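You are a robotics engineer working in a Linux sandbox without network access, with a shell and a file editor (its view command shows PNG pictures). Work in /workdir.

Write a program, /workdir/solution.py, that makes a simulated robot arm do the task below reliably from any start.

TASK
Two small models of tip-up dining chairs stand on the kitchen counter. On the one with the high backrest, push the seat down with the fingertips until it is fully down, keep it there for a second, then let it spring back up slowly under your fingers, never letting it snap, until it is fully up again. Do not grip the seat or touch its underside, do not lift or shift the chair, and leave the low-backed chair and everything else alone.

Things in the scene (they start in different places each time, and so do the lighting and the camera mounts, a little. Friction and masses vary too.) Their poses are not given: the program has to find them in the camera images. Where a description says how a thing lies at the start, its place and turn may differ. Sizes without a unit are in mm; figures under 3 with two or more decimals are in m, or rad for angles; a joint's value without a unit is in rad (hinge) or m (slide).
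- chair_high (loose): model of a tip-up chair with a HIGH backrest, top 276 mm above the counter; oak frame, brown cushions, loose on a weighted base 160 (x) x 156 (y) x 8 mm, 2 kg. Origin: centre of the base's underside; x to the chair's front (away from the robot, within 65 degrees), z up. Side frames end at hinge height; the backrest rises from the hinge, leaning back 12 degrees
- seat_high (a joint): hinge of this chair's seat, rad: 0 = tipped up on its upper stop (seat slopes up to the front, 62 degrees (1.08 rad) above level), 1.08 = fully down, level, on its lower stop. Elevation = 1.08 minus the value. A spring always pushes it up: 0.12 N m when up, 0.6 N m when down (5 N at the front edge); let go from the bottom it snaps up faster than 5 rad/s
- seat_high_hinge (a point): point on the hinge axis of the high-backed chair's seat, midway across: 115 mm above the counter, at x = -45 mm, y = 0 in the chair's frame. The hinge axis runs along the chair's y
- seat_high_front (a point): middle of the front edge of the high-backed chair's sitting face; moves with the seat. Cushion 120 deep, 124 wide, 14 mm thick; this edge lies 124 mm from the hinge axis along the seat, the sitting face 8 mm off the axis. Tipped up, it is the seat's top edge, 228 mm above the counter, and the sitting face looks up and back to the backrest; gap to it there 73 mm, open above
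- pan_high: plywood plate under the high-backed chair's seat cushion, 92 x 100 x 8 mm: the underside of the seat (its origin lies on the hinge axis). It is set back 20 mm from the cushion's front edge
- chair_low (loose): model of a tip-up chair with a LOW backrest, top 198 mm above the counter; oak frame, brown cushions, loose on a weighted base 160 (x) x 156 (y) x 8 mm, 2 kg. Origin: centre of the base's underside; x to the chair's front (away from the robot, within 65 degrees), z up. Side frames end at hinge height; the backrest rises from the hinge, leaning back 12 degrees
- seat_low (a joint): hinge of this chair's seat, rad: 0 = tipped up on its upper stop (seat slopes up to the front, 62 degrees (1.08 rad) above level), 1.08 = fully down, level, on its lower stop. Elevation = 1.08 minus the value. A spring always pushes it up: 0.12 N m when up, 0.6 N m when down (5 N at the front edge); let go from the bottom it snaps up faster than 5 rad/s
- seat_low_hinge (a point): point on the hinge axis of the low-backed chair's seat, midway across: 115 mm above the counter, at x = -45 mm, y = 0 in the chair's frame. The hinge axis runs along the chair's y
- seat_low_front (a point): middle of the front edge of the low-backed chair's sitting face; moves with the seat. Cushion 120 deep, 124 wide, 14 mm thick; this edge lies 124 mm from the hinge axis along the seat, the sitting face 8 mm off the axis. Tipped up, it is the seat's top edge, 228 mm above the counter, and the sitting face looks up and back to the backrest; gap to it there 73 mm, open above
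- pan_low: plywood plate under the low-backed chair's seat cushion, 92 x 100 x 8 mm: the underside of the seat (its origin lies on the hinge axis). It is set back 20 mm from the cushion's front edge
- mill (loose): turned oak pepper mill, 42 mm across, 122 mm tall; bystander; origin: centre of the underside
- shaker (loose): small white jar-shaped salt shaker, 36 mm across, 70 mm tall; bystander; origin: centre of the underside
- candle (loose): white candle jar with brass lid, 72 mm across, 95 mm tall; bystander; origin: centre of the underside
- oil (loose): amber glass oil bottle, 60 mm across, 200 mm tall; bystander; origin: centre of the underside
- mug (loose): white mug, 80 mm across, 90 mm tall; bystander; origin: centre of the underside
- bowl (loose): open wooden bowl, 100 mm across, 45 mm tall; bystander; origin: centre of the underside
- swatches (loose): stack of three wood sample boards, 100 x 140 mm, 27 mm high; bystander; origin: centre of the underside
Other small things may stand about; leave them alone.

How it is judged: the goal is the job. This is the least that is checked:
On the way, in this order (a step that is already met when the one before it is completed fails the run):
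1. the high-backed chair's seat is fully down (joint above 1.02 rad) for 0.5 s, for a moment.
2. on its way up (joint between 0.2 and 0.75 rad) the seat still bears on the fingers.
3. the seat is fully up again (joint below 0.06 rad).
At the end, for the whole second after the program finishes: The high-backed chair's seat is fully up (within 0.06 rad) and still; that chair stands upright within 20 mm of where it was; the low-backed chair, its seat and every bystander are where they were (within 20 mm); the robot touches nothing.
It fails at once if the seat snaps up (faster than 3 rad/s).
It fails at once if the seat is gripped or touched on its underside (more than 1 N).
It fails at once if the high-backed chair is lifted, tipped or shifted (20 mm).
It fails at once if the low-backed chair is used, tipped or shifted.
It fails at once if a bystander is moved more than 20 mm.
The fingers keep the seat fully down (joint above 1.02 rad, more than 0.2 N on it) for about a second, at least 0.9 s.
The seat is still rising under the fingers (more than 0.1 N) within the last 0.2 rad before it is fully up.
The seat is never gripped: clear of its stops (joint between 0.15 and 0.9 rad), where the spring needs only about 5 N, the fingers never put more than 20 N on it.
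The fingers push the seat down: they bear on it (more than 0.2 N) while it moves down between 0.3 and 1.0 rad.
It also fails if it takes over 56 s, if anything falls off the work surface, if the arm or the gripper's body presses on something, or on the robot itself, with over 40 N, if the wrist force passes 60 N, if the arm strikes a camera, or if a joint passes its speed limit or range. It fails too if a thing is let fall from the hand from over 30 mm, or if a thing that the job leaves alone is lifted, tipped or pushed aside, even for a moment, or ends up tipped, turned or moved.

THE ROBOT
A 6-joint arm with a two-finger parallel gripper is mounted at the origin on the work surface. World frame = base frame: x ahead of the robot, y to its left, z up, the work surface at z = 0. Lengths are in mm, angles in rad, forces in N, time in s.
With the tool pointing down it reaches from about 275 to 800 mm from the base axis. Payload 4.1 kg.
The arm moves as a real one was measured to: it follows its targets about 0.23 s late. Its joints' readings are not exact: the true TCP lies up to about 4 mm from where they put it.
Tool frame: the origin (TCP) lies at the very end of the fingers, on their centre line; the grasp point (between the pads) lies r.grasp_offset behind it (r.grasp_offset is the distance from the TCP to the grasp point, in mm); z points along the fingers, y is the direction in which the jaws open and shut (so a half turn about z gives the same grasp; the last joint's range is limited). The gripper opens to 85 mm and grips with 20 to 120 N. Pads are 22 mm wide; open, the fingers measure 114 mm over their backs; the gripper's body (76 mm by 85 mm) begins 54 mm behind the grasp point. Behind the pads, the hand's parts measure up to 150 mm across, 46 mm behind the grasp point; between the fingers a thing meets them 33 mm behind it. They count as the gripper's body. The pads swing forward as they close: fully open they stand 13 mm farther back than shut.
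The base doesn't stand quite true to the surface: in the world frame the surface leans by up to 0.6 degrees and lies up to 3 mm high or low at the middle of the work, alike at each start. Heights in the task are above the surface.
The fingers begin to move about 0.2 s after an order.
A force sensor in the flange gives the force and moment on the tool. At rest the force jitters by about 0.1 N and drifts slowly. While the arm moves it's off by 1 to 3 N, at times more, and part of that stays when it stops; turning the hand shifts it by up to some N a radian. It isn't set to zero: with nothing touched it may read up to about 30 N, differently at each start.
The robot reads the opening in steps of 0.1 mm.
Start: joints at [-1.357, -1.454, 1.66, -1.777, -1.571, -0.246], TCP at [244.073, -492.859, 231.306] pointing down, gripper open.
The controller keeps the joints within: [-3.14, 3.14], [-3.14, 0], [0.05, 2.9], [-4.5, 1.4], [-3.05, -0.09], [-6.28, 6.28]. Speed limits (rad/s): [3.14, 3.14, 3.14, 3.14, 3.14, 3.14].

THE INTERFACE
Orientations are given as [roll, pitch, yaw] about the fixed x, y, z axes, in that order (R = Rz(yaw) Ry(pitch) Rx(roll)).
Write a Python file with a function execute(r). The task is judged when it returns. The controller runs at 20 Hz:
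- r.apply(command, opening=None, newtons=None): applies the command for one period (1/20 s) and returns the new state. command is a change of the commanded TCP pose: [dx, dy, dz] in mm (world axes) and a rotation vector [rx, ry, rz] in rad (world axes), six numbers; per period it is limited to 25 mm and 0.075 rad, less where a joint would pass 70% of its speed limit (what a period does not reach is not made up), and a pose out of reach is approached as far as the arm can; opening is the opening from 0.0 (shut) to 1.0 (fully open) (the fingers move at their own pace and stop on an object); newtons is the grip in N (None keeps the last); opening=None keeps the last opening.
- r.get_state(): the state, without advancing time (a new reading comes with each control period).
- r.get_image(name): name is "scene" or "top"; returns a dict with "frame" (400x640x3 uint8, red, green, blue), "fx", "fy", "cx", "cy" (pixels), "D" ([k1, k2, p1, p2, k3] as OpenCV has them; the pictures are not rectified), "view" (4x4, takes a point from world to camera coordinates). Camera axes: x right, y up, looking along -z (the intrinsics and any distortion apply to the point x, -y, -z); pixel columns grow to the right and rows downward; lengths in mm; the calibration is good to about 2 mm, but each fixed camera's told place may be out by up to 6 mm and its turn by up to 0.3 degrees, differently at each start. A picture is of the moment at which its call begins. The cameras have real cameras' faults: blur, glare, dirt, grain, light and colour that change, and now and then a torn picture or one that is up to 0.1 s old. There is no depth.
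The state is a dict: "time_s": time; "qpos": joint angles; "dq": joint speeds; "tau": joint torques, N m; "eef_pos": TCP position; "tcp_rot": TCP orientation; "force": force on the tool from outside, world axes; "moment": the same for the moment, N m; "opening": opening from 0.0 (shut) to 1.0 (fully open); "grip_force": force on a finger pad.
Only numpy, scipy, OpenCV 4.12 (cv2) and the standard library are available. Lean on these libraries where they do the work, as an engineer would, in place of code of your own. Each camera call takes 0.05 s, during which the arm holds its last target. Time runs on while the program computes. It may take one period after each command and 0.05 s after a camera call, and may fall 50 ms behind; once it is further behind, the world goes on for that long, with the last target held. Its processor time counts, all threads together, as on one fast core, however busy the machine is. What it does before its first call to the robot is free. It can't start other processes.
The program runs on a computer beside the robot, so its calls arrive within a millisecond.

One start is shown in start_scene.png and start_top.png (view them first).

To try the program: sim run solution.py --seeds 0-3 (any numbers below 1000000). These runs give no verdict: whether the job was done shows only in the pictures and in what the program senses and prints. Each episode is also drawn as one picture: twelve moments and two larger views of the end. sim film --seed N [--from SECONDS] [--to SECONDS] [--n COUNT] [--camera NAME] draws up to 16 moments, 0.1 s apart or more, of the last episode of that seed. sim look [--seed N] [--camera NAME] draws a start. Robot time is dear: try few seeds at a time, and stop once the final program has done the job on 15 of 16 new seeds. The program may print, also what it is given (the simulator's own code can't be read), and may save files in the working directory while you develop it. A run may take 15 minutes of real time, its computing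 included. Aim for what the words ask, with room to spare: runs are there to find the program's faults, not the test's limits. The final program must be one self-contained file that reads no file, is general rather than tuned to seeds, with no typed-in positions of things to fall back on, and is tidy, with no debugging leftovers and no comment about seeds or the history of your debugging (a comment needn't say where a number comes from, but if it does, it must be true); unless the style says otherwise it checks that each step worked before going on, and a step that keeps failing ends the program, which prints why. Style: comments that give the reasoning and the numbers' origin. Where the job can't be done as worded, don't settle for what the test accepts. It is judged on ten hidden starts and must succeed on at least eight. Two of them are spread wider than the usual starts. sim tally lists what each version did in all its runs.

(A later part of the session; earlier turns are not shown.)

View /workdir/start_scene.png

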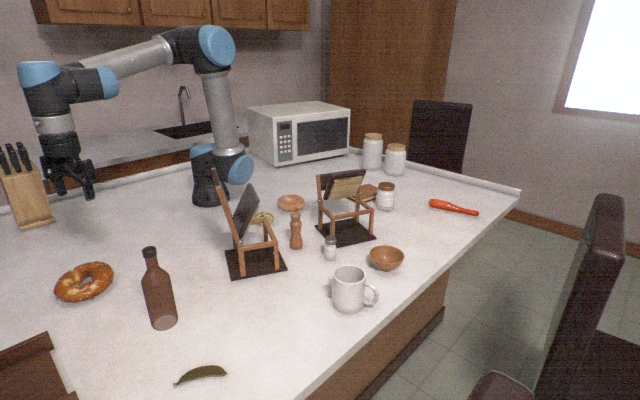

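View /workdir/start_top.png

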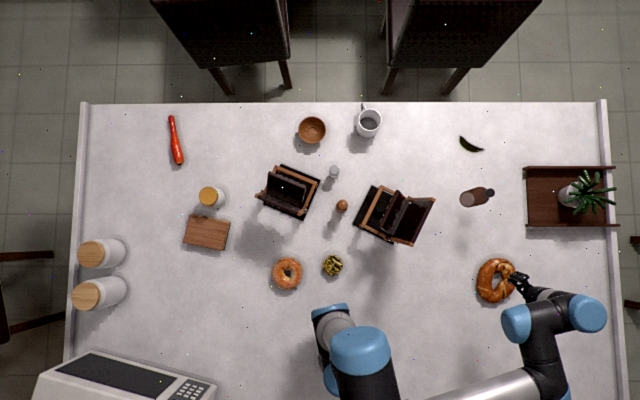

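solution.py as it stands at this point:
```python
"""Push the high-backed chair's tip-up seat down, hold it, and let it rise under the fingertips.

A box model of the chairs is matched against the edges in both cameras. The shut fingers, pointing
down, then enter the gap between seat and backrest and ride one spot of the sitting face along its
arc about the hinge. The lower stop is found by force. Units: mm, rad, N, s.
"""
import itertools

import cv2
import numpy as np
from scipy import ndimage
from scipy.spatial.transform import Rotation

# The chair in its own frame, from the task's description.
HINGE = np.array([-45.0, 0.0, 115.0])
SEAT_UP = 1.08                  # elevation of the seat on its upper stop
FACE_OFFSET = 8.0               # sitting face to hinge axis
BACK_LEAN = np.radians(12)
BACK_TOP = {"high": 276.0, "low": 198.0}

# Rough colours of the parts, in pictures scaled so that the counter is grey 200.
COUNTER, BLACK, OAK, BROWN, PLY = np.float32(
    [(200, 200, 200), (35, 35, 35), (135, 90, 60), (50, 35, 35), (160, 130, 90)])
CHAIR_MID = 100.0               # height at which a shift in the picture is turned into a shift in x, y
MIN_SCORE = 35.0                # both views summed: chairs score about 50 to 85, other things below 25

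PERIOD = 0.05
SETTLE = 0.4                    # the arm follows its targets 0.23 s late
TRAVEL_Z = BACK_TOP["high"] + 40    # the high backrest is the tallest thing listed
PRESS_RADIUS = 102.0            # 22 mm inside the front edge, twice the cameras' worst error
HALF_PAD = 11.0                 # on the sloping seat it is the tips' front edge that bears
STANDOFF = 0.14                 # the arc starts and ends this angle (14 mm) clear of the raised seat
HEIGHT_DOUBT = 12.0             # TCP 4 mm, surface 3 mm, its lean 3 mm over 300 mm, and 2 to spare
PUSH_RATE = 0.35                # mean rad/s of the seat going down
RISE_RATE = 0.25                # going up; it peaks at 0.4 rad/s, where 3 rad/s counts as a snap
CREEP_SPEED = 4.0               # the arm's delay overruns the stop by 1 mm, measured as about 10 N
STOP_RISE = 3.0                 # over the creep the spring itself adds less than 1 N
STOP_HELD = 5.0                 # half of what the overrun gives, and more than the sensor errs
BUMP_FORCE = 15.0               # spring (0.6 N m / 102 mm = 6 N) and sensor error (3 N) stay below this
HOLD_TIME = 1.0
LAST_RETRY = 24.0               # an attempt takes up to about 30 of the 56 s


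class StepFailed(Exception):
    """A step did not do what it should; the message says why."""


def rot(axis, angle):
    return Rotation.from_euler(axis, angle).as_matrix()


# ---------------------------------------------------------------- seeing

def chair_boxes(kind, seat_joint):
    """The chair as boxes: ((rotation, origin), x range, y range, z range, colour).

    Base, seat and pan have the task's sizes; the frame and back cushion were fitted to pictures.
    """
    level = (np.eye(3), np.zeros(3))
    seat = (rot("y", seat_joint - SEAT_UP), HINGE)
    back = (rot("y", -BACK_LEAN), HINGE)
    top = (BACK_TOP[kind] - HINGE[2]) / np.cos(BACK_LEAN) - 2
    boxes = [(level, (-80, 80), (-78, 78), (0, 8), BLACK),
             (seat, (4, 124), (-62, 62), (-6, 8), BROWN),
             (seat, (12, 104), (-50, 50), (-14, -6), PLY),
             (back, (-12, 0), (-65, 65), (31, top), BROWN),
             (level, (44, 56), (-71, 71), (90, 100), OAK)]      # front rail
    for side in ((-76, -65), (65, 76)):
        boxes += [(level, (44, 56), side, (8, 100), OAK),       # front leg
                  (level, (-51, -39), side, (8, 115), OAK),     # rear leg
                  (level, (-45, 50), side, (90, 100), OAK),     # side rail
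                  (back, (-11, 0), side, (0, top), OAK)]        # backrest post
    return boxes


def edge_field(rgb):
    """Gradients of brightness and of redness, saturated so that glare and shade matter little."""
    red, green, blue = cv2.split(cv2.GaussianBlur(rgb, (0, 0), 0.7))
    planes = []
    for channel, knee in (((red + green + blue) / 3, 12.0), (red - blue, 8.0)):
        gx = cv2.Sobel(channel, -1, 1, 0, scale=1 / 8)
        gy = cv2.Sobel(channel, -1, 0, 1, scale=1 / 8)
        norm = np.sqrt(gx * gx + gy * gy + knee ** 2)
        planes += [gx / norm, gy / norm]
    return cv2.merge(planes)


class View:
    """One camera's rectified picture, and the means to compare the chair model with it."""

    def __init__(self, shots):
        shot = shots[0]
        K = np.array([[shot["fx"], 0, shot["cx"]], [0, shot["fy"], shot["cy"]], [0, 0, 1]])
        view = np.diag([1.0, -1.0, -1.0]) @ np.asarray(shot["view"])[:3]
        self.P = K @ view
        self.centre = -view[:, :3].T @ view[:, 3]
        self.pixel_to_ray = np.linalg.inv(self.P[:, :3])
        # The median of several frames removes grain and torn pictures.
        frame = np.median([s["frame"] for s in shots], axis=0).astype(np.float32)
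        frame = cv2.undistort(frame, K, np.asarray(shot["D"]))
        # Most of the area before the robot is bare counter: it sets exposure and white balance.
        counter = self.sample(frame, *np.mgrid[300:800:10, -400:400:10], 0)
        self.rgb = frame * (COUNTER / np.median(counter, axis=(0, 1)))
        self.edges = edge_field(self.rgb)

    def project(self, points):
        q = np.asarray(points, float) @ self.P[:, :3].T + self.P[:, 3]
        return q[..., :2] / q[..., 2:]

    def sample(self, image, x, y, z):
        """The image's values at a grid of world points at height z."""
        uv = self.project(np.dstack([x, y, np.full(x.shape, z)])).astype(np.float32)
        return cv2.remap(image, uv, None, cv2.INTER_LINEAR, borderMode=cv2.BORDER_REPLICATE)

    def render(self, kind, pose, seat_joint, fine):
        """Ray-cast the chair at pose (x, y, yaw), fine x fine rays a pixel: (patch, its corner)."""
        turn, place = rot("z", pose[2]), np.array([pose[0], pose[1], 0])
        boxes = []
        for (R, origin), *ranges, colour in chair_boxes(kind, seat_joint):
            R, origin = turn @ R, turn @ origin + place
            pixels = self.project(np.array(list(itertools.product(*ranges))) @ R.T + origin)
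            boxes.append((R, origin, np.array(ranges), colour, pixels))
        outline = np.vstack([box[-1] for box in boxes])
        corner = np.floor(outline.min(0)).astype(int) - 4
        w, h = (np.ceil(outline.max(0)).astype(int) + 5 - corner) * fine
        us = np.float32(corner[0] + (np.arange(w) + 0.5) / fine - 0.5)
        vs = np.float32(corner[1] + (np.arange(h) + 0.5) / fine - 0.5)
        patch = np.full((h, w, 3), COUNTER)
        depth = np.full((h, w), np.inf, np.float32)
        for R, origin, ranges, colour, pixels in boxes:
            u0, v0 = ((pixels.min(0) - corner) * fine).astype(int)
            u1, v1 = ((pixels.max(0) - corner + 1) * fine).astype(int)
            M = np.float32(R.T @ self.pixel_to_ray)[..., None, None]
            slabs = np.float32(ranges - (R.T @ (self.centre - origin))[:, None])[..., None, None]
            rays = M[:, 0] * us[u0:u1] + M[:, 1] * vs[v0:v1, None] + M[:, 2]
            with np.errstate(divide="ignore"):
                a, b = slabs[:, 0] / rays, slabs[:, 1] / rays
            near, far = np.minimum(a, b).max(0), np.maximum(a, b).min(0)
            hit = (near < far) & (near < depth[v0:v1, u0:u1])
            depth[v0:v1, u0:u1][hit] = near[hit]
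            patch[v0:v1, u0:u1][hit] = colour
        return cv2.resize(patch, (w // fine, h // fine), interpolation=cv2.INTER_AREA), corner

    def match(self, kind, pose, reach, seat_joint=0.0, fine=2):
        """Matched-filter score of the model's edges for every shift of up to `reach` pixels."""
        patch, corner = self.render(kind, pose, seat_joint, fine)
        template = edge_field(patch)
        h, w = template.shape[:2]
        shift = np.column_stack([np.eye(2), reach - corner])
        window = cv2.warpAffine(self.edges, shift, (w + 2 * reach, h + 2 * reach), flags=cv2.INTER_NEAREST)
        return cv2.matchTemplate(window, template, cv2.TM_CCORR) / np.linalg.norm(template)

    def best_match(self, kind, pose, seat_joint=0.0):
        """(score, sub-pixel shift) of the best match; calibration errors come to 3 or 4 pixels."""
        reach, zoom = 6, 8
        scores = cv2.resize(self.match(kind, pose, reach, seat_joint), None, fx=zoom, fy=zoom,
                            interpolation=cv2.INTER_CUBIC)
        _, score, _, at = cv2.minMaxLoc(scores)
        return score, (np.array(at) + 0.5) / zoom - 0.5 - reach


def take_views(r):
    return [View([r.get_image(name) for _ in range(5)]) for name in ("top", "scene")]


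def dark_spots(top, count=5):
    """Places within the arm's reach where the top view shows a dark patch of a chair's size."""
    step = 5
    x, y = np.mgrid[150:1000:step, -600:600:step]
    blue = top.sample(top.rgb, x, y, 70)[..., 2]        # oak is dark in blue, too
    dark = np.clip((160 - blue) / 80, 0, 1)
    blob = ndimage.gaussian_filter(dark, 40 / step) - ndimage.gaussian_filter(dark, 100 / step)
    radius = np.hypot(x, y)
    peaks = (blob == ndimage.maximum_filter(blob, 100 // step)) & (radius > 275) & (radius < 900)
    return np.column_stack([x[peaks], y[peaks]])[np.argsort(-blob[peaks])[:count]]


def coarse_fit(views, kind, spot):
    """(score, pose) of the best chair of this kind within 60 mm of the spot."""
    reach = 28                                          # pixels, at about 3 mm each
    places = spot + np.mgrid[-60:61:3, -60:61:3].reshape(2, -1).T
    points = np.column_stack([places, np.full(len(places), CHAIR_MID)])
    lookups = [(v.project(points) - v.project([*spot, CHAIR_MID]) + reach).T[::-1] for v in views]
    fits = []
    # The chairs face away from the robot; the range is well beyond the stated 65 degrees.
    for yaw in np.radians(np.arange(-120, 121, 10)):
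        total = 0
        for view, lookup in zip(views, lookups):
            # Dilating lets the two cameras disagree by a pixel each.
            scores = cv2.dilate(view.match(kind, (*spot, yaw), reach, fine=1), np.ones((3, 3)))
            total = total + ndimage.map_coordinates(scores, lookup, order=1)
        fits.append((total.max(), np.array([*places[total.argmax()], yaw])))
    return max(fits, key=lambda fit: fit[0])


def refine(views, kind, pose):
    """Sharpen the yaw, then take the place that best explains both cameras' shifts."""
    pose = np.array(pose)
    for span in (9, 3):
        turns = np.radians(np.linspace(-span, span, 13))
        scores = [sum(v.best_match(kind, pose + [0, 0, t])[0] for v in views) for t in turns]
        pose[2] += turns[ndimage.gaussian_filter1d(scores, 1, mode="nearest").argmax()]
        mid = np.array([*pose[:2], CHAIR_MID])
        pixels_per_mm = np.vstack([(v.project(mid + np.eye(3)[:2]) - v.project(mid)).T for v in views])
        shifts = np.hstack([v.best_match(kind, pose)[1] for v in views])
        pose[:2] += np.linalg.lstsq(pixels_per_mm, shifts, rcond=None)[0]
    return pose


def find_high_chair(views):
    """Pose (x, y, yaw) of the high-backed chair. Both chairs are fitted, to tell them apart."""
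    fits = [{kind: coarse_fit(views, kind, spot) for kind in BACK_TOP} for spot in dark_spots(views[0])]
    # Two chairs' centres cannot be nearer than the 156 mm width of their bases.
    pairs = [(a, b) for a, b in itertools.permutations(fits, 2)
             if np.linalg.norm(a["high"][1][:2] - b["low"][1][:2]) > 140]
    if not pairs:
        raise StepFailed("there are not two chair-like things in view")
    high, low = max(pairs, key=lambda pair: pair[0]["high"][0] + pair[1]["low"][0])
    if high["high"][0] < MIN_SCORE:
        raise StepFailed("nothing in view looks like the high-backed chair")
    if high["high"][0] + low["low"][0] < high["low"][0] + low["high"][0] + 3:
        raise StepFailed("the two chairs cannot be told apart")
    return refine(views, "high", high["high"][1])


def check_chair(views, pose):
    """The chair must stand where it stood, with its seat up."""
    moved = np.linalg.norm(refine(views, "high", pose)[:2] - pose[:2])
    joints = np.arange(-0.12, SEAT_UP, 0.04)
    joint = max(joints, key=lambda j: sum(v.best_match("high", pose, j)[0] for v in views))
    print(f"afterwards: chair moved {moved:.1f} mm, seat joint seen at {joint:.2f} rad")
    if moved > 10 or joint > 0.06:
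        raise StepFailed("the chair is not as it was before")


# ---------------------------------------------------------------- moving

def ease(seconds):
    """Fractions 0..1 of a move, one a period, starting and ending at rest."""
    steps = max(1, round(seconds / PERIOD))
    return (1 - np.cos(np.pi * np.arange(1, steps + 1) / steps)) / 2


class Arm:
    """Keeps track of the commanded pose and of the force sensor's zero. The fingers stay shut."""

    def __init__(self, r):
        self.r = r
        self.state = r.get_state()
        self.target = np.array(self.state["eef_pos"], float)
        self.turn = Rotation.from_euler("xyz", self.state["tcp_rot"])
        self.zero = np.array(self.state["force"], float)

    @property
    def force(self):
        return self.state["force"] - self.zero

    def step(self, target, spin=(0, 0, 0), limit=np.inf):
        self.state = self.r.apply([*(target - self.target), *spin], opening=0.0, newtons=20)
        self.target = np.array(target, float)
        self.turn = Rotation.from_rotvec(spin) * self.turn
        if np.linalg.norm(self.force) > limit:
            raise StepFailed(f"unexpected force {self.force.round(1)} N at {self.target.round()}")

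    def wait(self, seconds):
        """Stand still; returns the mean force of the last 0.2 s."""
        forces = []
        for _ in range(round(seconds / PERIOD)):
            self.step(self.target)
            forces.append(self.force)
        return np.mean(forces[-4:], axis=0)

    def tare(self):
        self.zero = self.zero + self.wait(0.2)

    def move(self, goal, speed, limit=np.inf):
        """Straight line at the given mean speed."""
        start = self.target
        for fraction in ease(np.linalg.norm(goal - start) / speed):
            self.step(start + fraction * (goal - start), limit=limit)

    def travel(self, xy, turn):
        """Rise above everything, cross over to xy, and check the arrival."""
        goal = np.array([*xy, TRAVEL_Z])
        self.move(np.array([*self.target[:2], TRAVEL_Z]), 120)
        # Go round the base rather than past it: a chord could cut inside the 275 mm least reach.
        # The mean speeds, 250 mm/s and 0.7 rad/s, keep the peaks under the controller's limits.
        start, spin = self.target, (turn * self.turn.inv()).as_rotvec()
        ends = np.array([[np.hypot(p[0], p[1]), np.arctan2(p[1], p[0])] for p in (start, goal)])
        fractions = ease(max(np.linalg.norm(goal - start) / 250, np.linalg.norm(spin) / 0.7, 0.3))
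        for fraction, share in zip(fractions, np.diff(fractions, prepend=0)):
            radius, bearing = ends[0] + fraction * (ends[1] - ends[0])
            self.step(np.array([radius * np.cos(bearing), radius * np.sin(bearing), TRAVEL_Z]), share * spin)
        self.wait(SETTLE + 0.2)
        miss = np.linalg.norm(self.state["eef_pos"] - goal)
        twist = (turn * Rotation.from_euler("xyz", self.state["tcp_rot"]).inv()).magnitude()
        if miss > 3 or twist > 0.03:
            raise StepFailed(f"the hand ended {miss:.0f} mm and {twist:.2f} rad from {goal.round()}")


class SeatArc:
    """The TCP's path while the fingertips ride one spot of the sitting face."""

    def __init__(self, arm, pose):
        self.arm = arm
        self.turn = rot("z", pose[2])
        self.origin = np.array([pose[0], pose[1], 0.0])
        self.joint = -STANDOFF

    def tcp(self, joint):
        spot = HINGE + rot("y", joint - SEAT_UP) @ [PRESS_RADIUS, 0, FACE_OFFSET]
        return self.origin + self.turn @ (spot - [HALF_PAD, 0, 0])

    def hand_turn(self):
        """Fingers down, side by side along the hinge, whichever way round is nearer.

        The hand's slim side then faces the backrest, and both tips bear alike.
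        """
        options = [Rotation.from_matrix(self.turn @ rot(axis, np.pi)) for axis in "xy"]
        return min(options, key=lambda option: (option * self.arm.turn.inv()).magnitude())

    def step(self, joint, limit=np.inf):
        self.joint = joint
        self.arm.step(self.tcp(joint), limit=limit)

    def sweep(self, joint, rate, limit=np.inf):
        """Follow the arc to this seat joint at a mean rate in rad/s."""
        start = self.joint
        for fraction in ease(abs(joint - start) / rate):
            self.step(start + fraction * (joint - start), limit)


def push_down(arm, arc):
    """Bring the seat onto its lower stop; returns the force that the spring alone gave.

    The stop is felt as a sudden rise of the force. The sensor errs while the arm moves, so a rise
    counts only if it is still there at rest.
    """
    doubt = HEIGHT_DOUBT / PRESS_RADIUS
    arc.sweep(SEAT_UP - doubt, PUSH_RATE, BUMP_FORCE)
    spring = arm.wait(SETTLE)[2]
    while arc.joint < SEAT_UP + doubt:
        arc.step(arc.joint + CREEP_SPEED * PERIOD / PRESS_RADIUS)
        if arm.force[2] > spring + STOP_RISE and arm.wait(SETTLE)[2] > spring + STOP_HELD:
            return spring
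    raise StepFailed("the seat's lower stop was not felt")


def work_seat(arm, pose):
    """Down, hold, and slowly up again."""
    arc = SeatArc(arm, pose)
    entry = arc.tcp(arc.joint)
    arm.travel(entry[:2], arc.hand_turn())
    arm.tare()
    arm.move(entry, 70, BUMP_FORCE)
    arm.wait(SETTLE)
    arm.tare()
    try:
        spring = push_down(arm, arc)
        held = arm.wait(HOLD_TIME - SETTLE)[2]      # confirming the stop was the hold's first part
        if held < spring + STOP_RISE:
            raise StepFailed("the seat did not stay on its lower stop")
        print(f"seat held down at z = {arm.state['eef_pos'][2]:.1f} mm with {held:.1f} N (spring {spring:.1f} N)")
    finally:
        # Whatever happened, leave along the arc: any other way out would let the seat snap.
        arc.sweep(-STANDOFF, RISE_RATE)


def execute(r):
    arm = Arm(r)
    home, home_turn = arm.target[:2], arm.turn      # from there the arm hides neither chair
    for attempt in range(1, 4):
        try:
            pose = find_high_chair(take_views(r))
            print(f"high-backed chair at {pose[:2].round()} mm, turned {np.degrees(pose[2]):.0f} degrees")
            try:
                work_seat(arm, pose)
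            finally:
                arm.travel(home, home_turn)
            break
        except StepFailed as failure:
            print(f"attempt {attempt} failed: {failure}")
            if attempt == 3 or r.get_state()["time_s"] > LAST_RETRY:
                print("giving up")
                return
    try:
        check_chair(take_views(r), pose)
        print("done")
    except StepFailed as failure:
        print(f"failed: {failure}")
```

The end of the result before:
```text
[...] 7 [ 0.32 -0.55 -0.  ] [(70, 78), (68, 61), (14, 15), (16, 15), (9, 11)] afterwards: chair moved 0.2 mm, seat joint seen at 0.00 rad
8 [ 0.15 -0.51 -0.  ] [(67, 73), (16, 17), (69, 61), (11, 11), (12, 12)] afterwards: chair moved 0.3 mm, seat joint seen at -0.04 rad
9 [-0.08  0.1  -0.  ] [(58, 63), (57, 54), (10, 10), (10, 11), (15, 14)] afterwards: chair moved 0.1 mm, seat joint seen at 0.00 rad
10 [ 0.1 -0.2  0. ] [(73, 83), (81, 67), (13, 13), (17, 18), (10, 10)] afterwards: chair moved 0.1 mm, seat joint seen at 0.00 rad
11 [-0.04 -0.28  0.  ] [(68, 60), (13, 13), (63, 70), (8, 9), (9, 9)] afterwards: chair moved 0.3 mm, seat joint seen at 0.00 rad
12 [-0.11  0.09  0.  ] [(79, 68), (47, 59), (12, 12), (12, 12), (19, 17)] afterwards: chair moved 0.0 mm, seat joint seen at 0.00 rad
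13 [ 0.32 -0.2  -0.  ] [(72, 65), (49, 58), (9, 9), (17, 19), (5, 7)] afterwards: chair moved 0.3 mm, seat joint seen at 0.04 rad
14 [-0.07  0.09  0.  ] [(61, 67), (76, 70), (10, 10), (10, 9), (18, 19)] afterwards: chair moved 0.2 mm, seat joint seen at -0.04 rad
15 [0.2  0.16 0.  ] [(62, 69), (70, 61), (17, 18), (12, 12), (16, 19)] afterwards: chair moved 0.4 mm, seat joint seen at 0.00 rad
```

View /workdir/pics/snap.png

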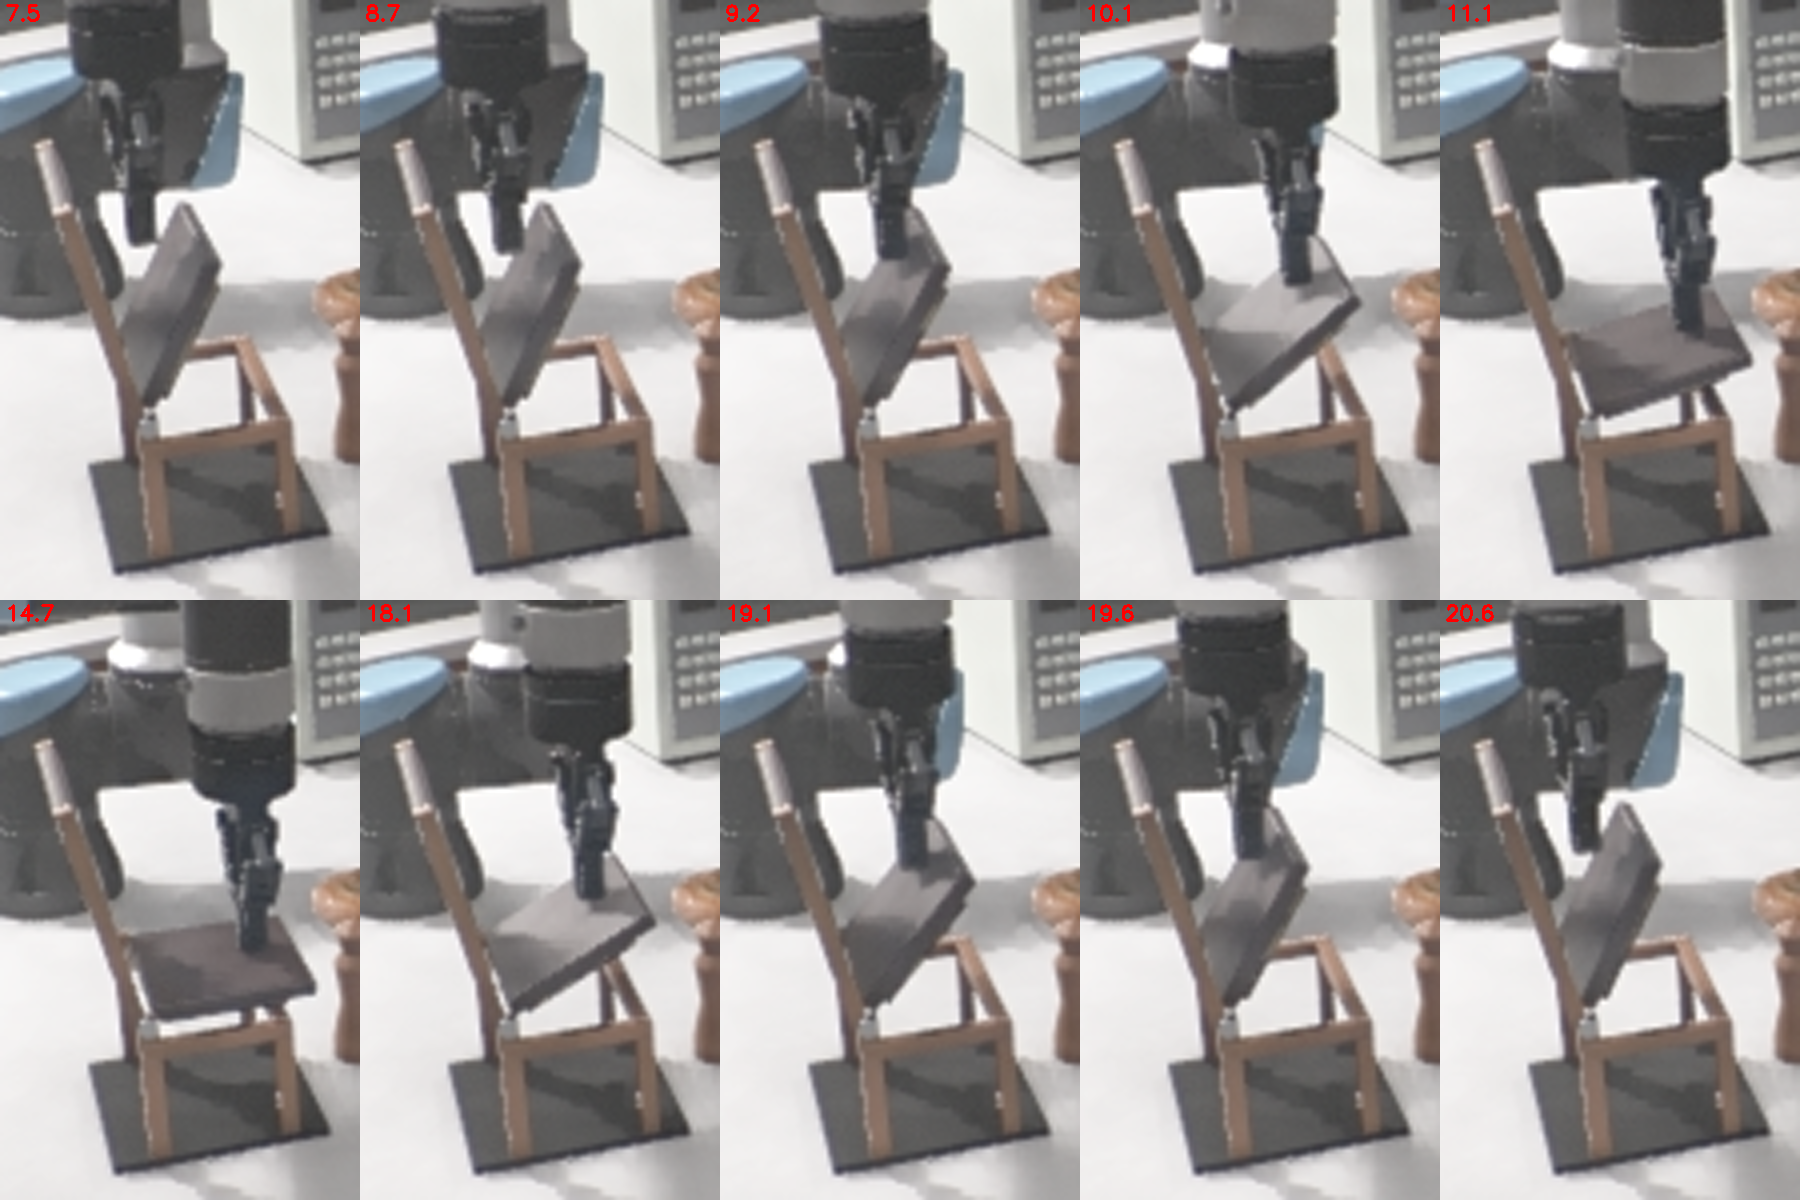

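```bash
cd /workdir; python3 - <<'E'
s=open('solution.py').read()
def rep(a,b):
    global s
    assert s.count(a)==1,a
    s=s.replace(a,b)
rep("22 mm inside the front edge, twice the cameras' worst error","22 mm inside the front edge; a camera errs up to 13 mm, the TCP 4")
rep("about 50 to 85","about 45 to 85")
rep("count=5","count=7")
rep("    if moved > 10 or joint > 0.06:","    if moved > 10 or joint > 0.1:       # the pictures give the joint to about 0.04 rad")
rep('''        twist = (turn * Rotation.from_euler("xyz", self.state["tcp_rot"]).inv()).magnitude()
        if miss > 3 or twist > 0.03:
''','''        reached = Rotation.from_euler("xyz", self.state["tcp_rot"])
        twist = (turn * reached.inv()).magnitude()
        if miss > 3 or twist > 0.03:
            # The controller drops what it could not reach, so count on from where the hand is.
            self.target, self.turn = np.array(self.state["eef_pos"], float), reached
''')
open('solution.py','w').write(s)
E
sim run solution.py --seeds 100-107
```

```text
seed 100: ran (28.59 s, 3.84 s of it while the program computed)
  peaks (forces smoothed over 0.04 s; joint_speed as a share of its limit): {'wrist_N': 14.6, 'joint_speed': 0.23}
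  printed:
    high-backed chair at [607. 134.] mm, turned -63 degrees
    seat held down at z = 126.9 mm with 12.4 N (spring 4.1 N)
    afterwards: chair moved 0.1 mm, seat joint seen at 0.00 rad
    done
seed 101: ran (26.58 s, 4.08 s of it while the program computed)
  peaks (forces smoothed over 0.04 s; joint_speed as a share of its limit): {'wrist_N': 15.79, 'joint_speed': 0.18}
  printed:
    high-backed chair at [ 545. -240.] mm, turned 8 degrees
    seat held down at z = 126.6 mm with 13.0 N (spring 4.5 N)
    afterwards: chair moved 0.1 mm, seat joint seen at 0.00 rad
    done
seed 102: ran (29.63 s, 3.73 s of it while the program computed)
  peaks (forces smoothed over 0.04 s; joint_speed as a share of its limit): {'wrist_N': 15.87, 'joint_speed': 0.25}
  printed:
    high-backed chair at [490. 321.] mm, turned -24 degrees
    seat held down at z = 126.0 mm with 12.8 N (spring 3.8 N)
    afterwards: chair moved 0.3 mm, seat joint seen at -0.04 rad
    done
seed 103: ran (26.29 s, 4.09 s of it while the program computed)
  peaks (forces smoothed over 0.04 s; joint_speed as a share of its limit): {'wrist_N': 14.73, 'joint_speed': 0.49}
  printed:
    high-backed chair at [ 496. -334.] mm, turned 56 degrees
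    seat held down at z = 125.8 mm with 12.7 N (spring 4.5 N)
    afterwards: chair moved 0.2 mm, seat joint seen at 0.00 rad
    done
seed 104: ran (29.58 s, 3.93 s of it while the program computed)
  peaks (forces smoothed over 0.04 s; joint_speed as a share of its limit): {'wrist_N': 15.3, 'joint_speed': 0.24}
  printed:
    high-backed chair at [551. 260.] mm, turned -45 degrees
    seat held down at z = 126.5 mm with 13.2 N (spring 4.6 N)
    afterwards: chair moved 0.3 mm, seat joint seen at 0.00 rad
    done
seed 105: ran (28.76 s, 3.81 s of it while the program computed)
  peaks (forces smoothed over 0.04 s; joint_speed as a share of its limit): {'wrist_N': 15.71, 'joint_speed': 0.26}
  printed:
    high-backed chair at [470. 214.] mm, turned 7 degrees
    seat held down at z = 125.6 mm with 12.9 N (spring 4.0 N)
    afterwards: chair moved 0.3 mm, seat joint seen at -0.04 rad
    done
seed 106: ran (26.62 s, 4.08 s of it while the program computed)
  peaks (forces smoothed over 0.04 s; joint_speed as a share of its limit): {'wrist_N': 16.76, 'joint_speed': 0.22}
  printed:
    high-backed chair at [ 649. -179.] mm, turned -20 degrees
    seat held down at z = 128.0 mm with 12.1 N (spring 4.2 N)
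    afterwards: chair moved 0.1 mm, seat joint seen at 0.04 rad
    done
seed 107: ran (29.03 s, 3.93 s of it while the program computed)
  peaks (forces smoothed over 0.04 s; joint_speed as a share of its limit): {'wrist_N': 15.91, 'joint_speed': 0.48}
  printed:
    high-backed chair at [494. 243.] mm, turned 36 degrees
    seat held down at z = 125.9 mm with 13.0 N (spring 4.2 N)
    afterwards: chair moved 0.1 mm, seat joint seen at 0.00 rad
    done
seed 100 drawn, picture: /workdir/pics/film_27_100.png
seed 101 drawn, picture: /workdir/pics/film_27_101.png
seed 102 drawn, picture: /workdir/pics/film_27_102.png
seed 103 drawn, picture: /workdir/pics/film_27_103.png
seed 104 drawn, picture: /workdir/pics/film_27_104.png
seed 105 drawn, picture: /workdir/pics/film_27_105.png
seed 106 drawn, picture: /workdir/pics/film_27_106.png
seed 107 drawn, picture: /workdir/pics/film_27_107.png
8 run
```

```bash
cd /workdir; sim run solution.py --seeds 108-115 | grep -v -e drawn -e printed; sim tally
python3 - <<'E'
import cv2,glob,numpy as np
for name,rg in(('a',range(100,108)),('b',range(108,116))):
    R=[]
    for s in rg:
        im=cv2.imread(glob.glob(f'/workdir/pics/film_*_{s}.png')[0])
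        t=[im[(i//4)*225:(i//4+1)*225,(i%4)*300:(i%4+1)*300] for i in range(12)]
        row=np.hstack([cv2.resize(t[i][55:195,55:215],None,fx=1.5,fy=1.5,interpolation=cv2.INTER_CUBIC) for i in(0,4,5,6,7,8,9,11)])
        cv2.putText(row,str(s),(3,18),0,.6,(0,0,255),2);R.append(row)
    cv2.imwrite(f'/workdir/pics/sum_{name}.png',np.vstack(R))
E
```

View /workdir/pics/sum_a.png

View /workdir/pics/sum_b.png

```text
seed 108: ran (28.4 s, 3.95 s of it while the program computed)
  peaks (forces smoothed over 0.04 s; joint_speed as a share of its limit): {'wrist_N': 16.59, 'joint_speed': 0.24}
    high-backed chair at [608. 134.] mm, turned -7 degrees
    seat held down at z = 127.3 mm with 13.2 N (spring 4.0 N)
    afterwards: chair moved 0.2 mm, seat joint seen at 0.00 rad
    done
seed 109: ran (25.91 s, 4.11 s of it while the program computed)
  peaks (forces smoothed over 0.04 s; joint_speed as a share of its limit): {'wrist_N': 15.85, 'joint_speed': 0.22}
    high-backed chair at [ 570. -278.] mm, turned -26 degrees
    seat held down at z = 127.1 mm with 12.6 N (spring 4.6 N)
    afterwards: chair moved 0.1 mm, seat joint seen at 0.04 rad
    done
seed 110: ran (25.96 s, 4.06 s of it while the program computed)
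  peaks (forces smoothed over 0.04 s; joint_speed as a share of its limit): {'wrist_N': 16.43, 'joint_speed': 0.21}
    high-backed chair at [ 518. -254.] mm, turned -6 degrees
    seat held down at z = 126.3 mm with 12.8 N (spring 4.1 N)
    afterwards: chair moved 0.1 mm, seat joint seen at 0.00 rad
    done
seed 111: ran (29.4 s, 3.95 s of it while the program computed)
  peaks (forces smoothed over 0.04 s; joint_speed as a share of its limit): {'wrist_N': 16.36, 'joint_speed': 0.47}
    high-backed chair at [408. 233.] mm, turned 46 degrees
    seat held down at z = 124.4 mm with 15.5 N (spring 5.2 N)
    afterwards: chair moved 0.1 mm, seat joint seen at -0.04 rad
    done
seed 112: ran (29.27 s, 4.07 s of it while the program computed)
  peaks (forces smoothed over 0.04 s; joint_speed as a share of its limit): {'wrist_N': 15.17, 'joint_speed': 0.25}
    high-backed chair at [539. 194.] mm, turned -59 degrees
    seat held down at z = 126.1 mm with 13.1 N (spring 4.4 N)
    afterwards: chair moved 0.3 mm, seat joint seen at -0.04 rad
    done
seed 113: ran (28.45 s, 3.95 s of it while the program computed)
  peaks (forces smoothed over 0.04 s; joint_speed as a share of its limit): {'wrist_N': 16.98, 'joint_speed': 0.25}
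    high-backed chair at [535. 153.] mm, turned 14 degrees
    seat held down at z = 126.3 mm with 12.6 N (spring 4.0 N)
    afterwards: chair moved 0.1 mm, seat joint seen at -0.04 rad
    done
seed 114: ran (27.7 s, 4.5 s of it while the program computed)
  peaks (forces smoothed over 0.04 s; joint_speed as a share of its limit): {'wrist_N': 14.33, 'joint_speed': 0.17}
    high-backed chair at [ 544. -210.] mm, turned 19 degrees
    seat held down at z = 126.4 mm with 13.7 N (spring 5.3 N)
    afterwards: chair moved 0.1 mm, seat joint seen at 0.00 rad
    done
seed 115: ran (26.07 s, 3.72 s of it while the program computed)
  peaks (forces smoothed over 0.04 s; joint_speed as a share of its limit): {'wrist_N': 14.93, 'joint_speed': 0.54}
    high-backed chair at [ 522. -190.] mm, turned 57 degrees
    seat held down at z = 125.7 mm with 15.1 N (spring 5.7 N)
    afterwards: chair moved 0.2 mm, seat joint seen at 0.00 rad
    done
8 run
version 1, grab.py: 2 runs, on seeds 0-1; peak wrist force 0 N, highest fall 0 mm, largest shift of a thing to be left alone 0 mm
version 2, grab.py: 14 runs, on seeds 2-15; peak wrist force 0 N, highest fall 0 mm, largest shift of a thing to be left alone 0 mm
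version 3, dbg.py: 2 runs, on seeds 0-1; peak wrist force 17 N, highest fall 0 mm, largest shift of a thing to be left alone 0 mm
version 4, snap.py: 1 runs, on seeds 1; peak wrist force 17 N, highest fall 0 mm, largest shift of a thing to be left alone 0 mm
version 5, solution.py as it stands: 16 runs, on seeds 100-115; peak wrist force 17 N, highest fall 0 mm, largest shift of a thing to be left alone 0 mm
```

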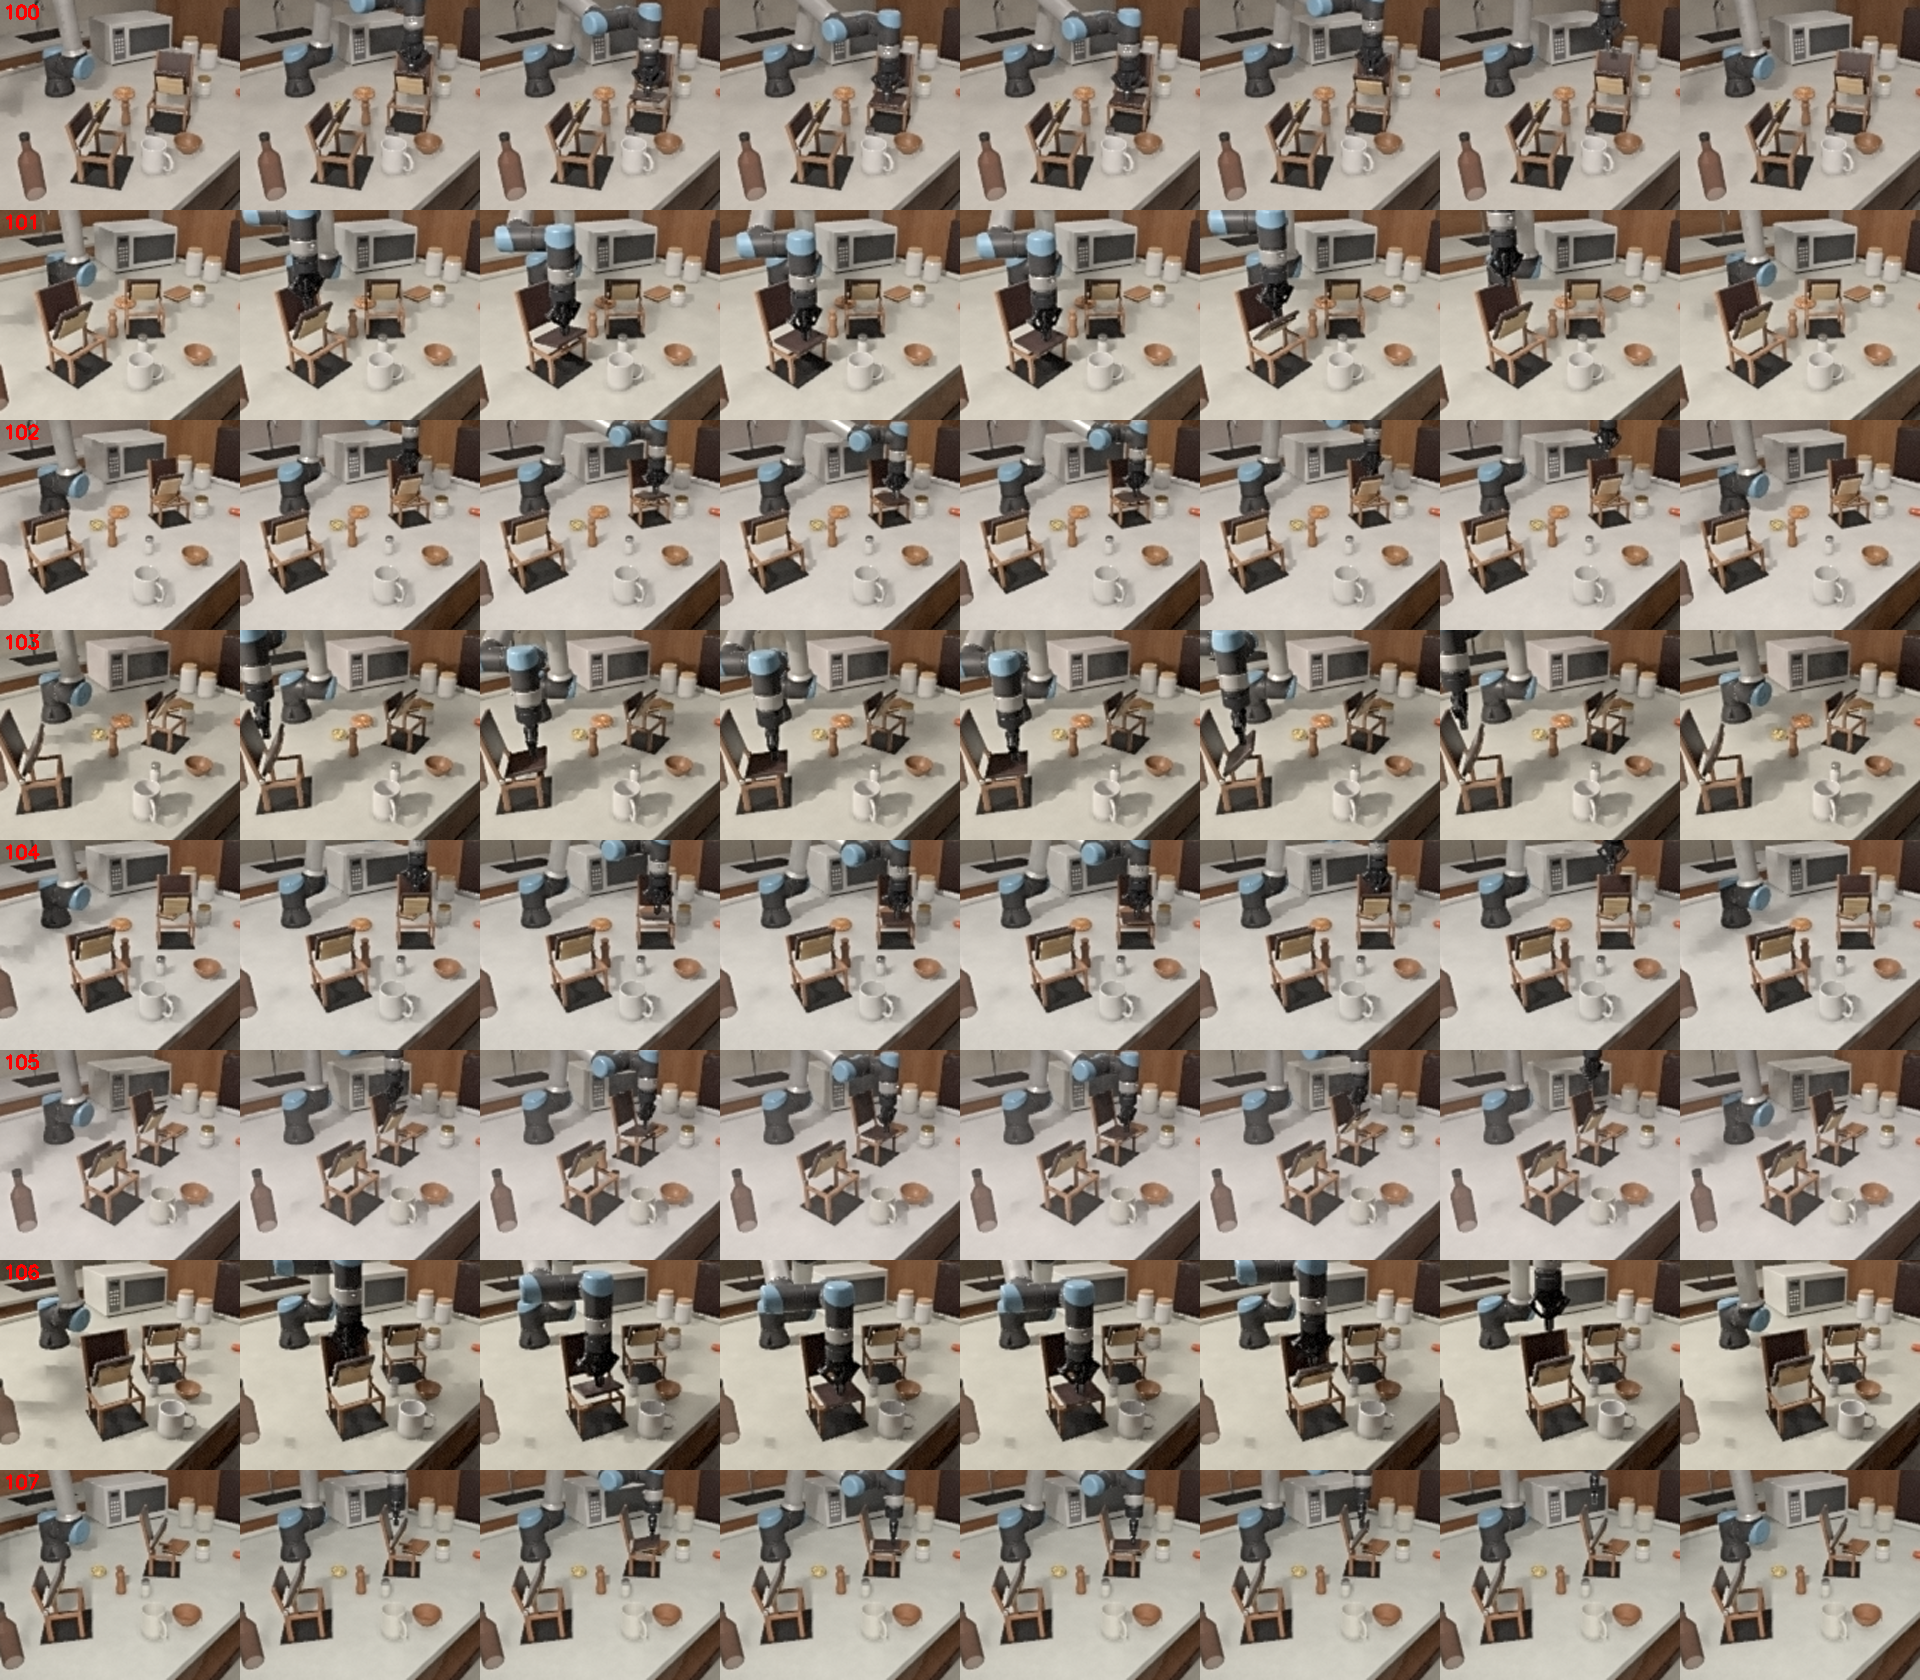

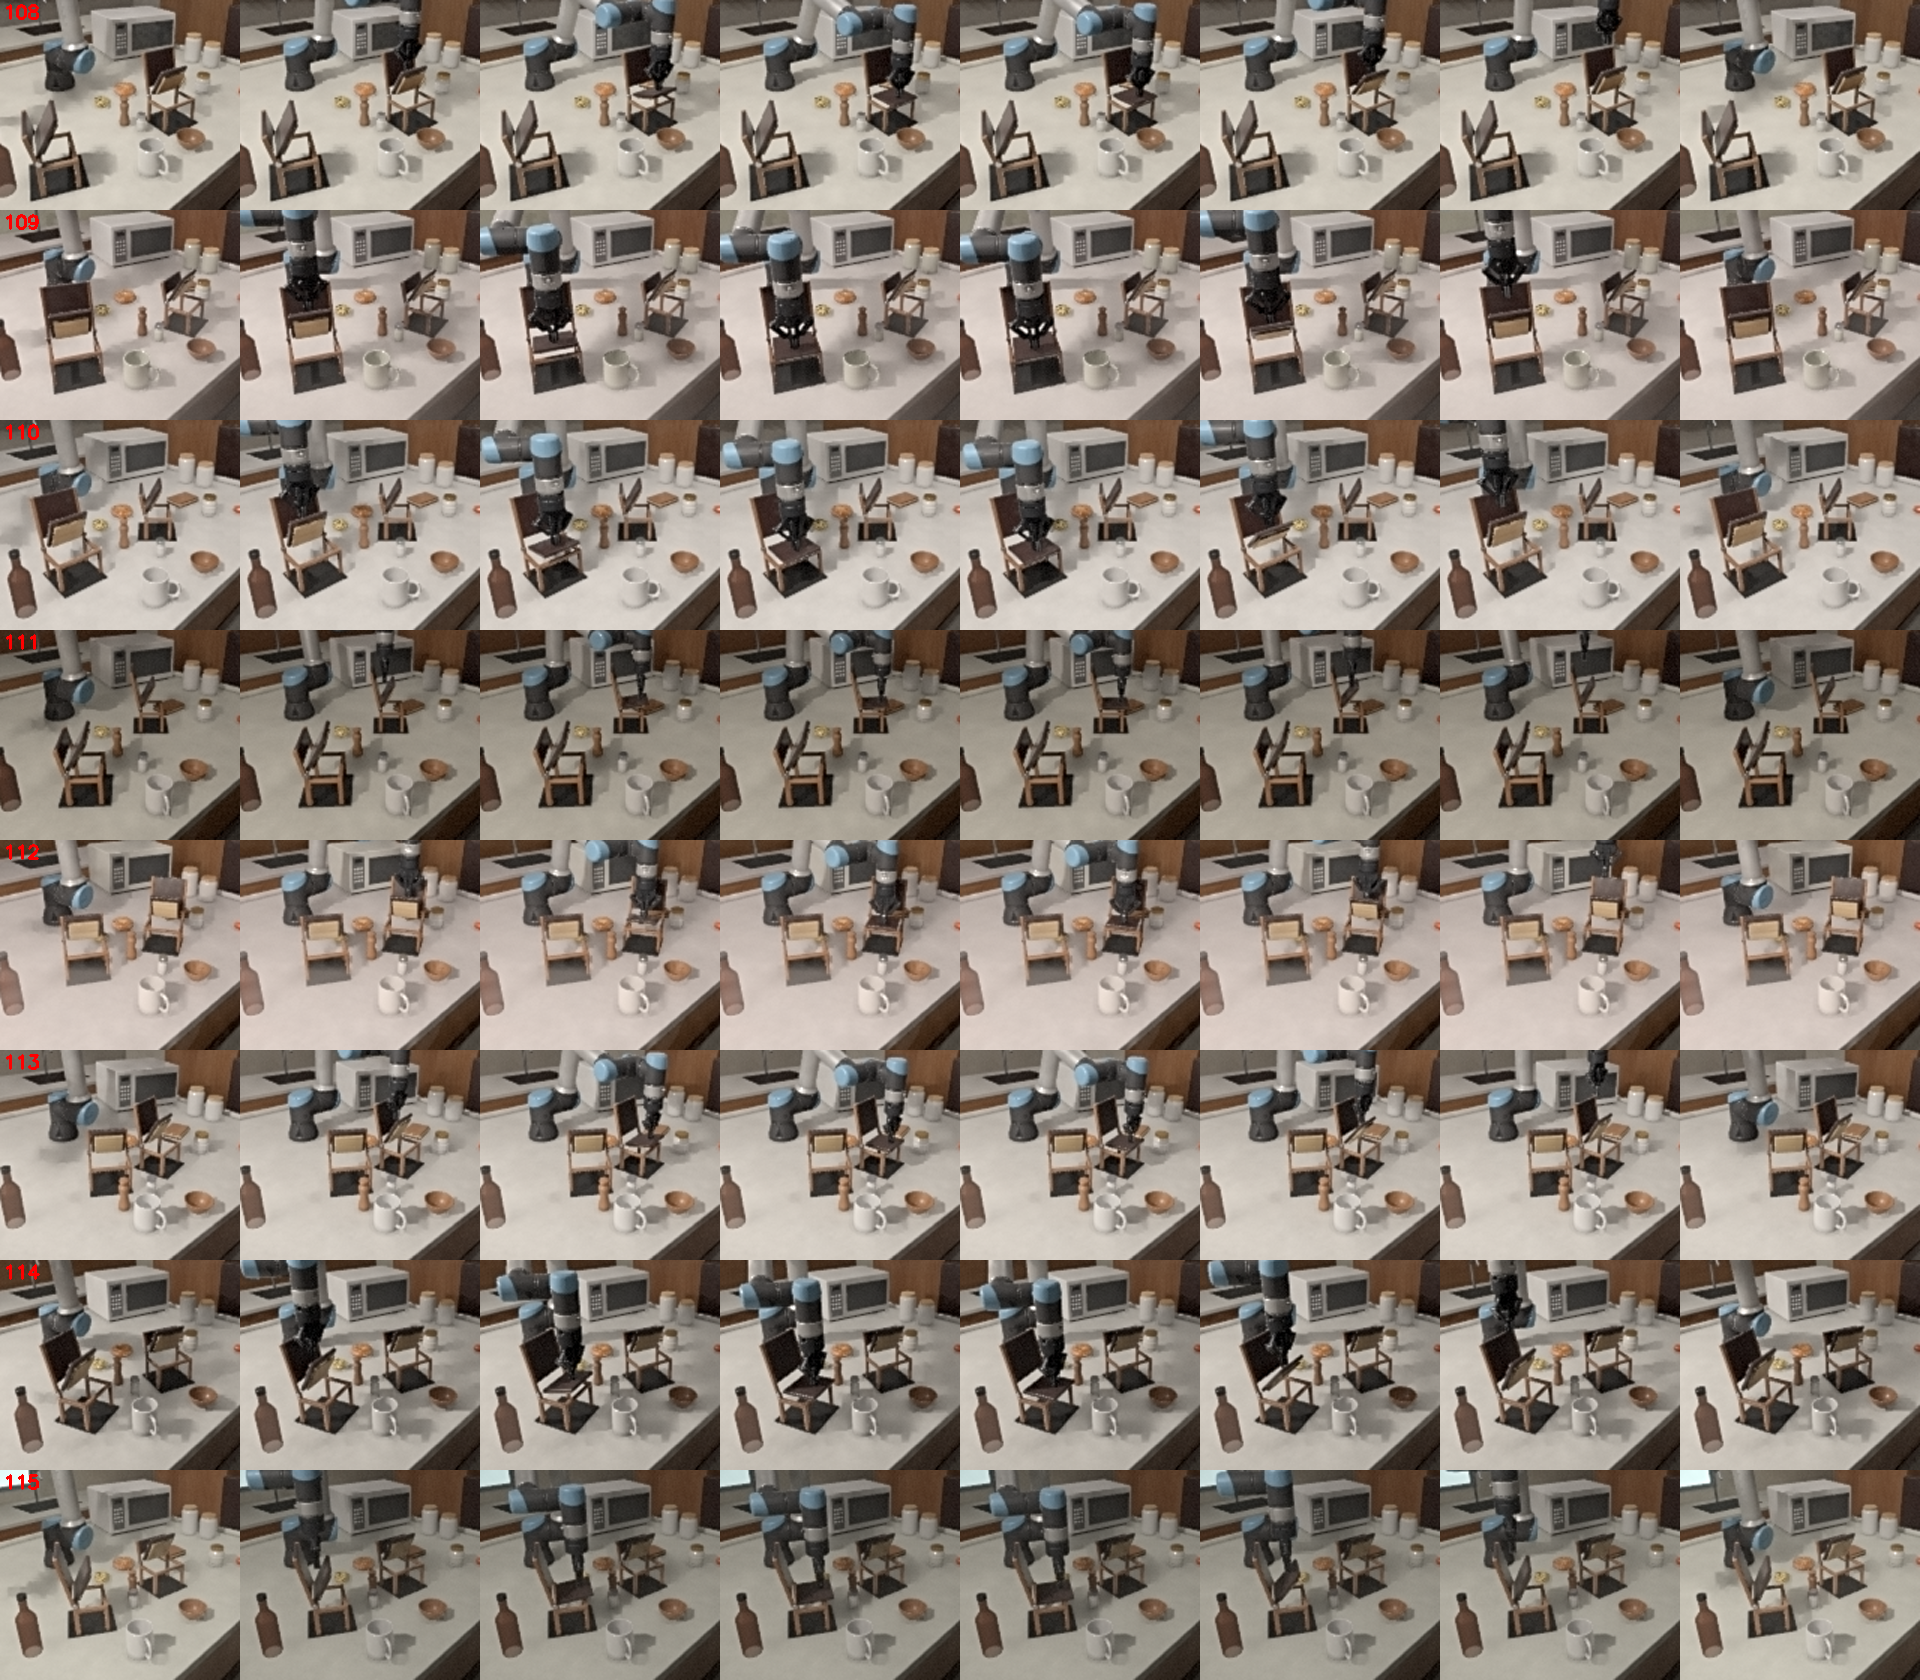

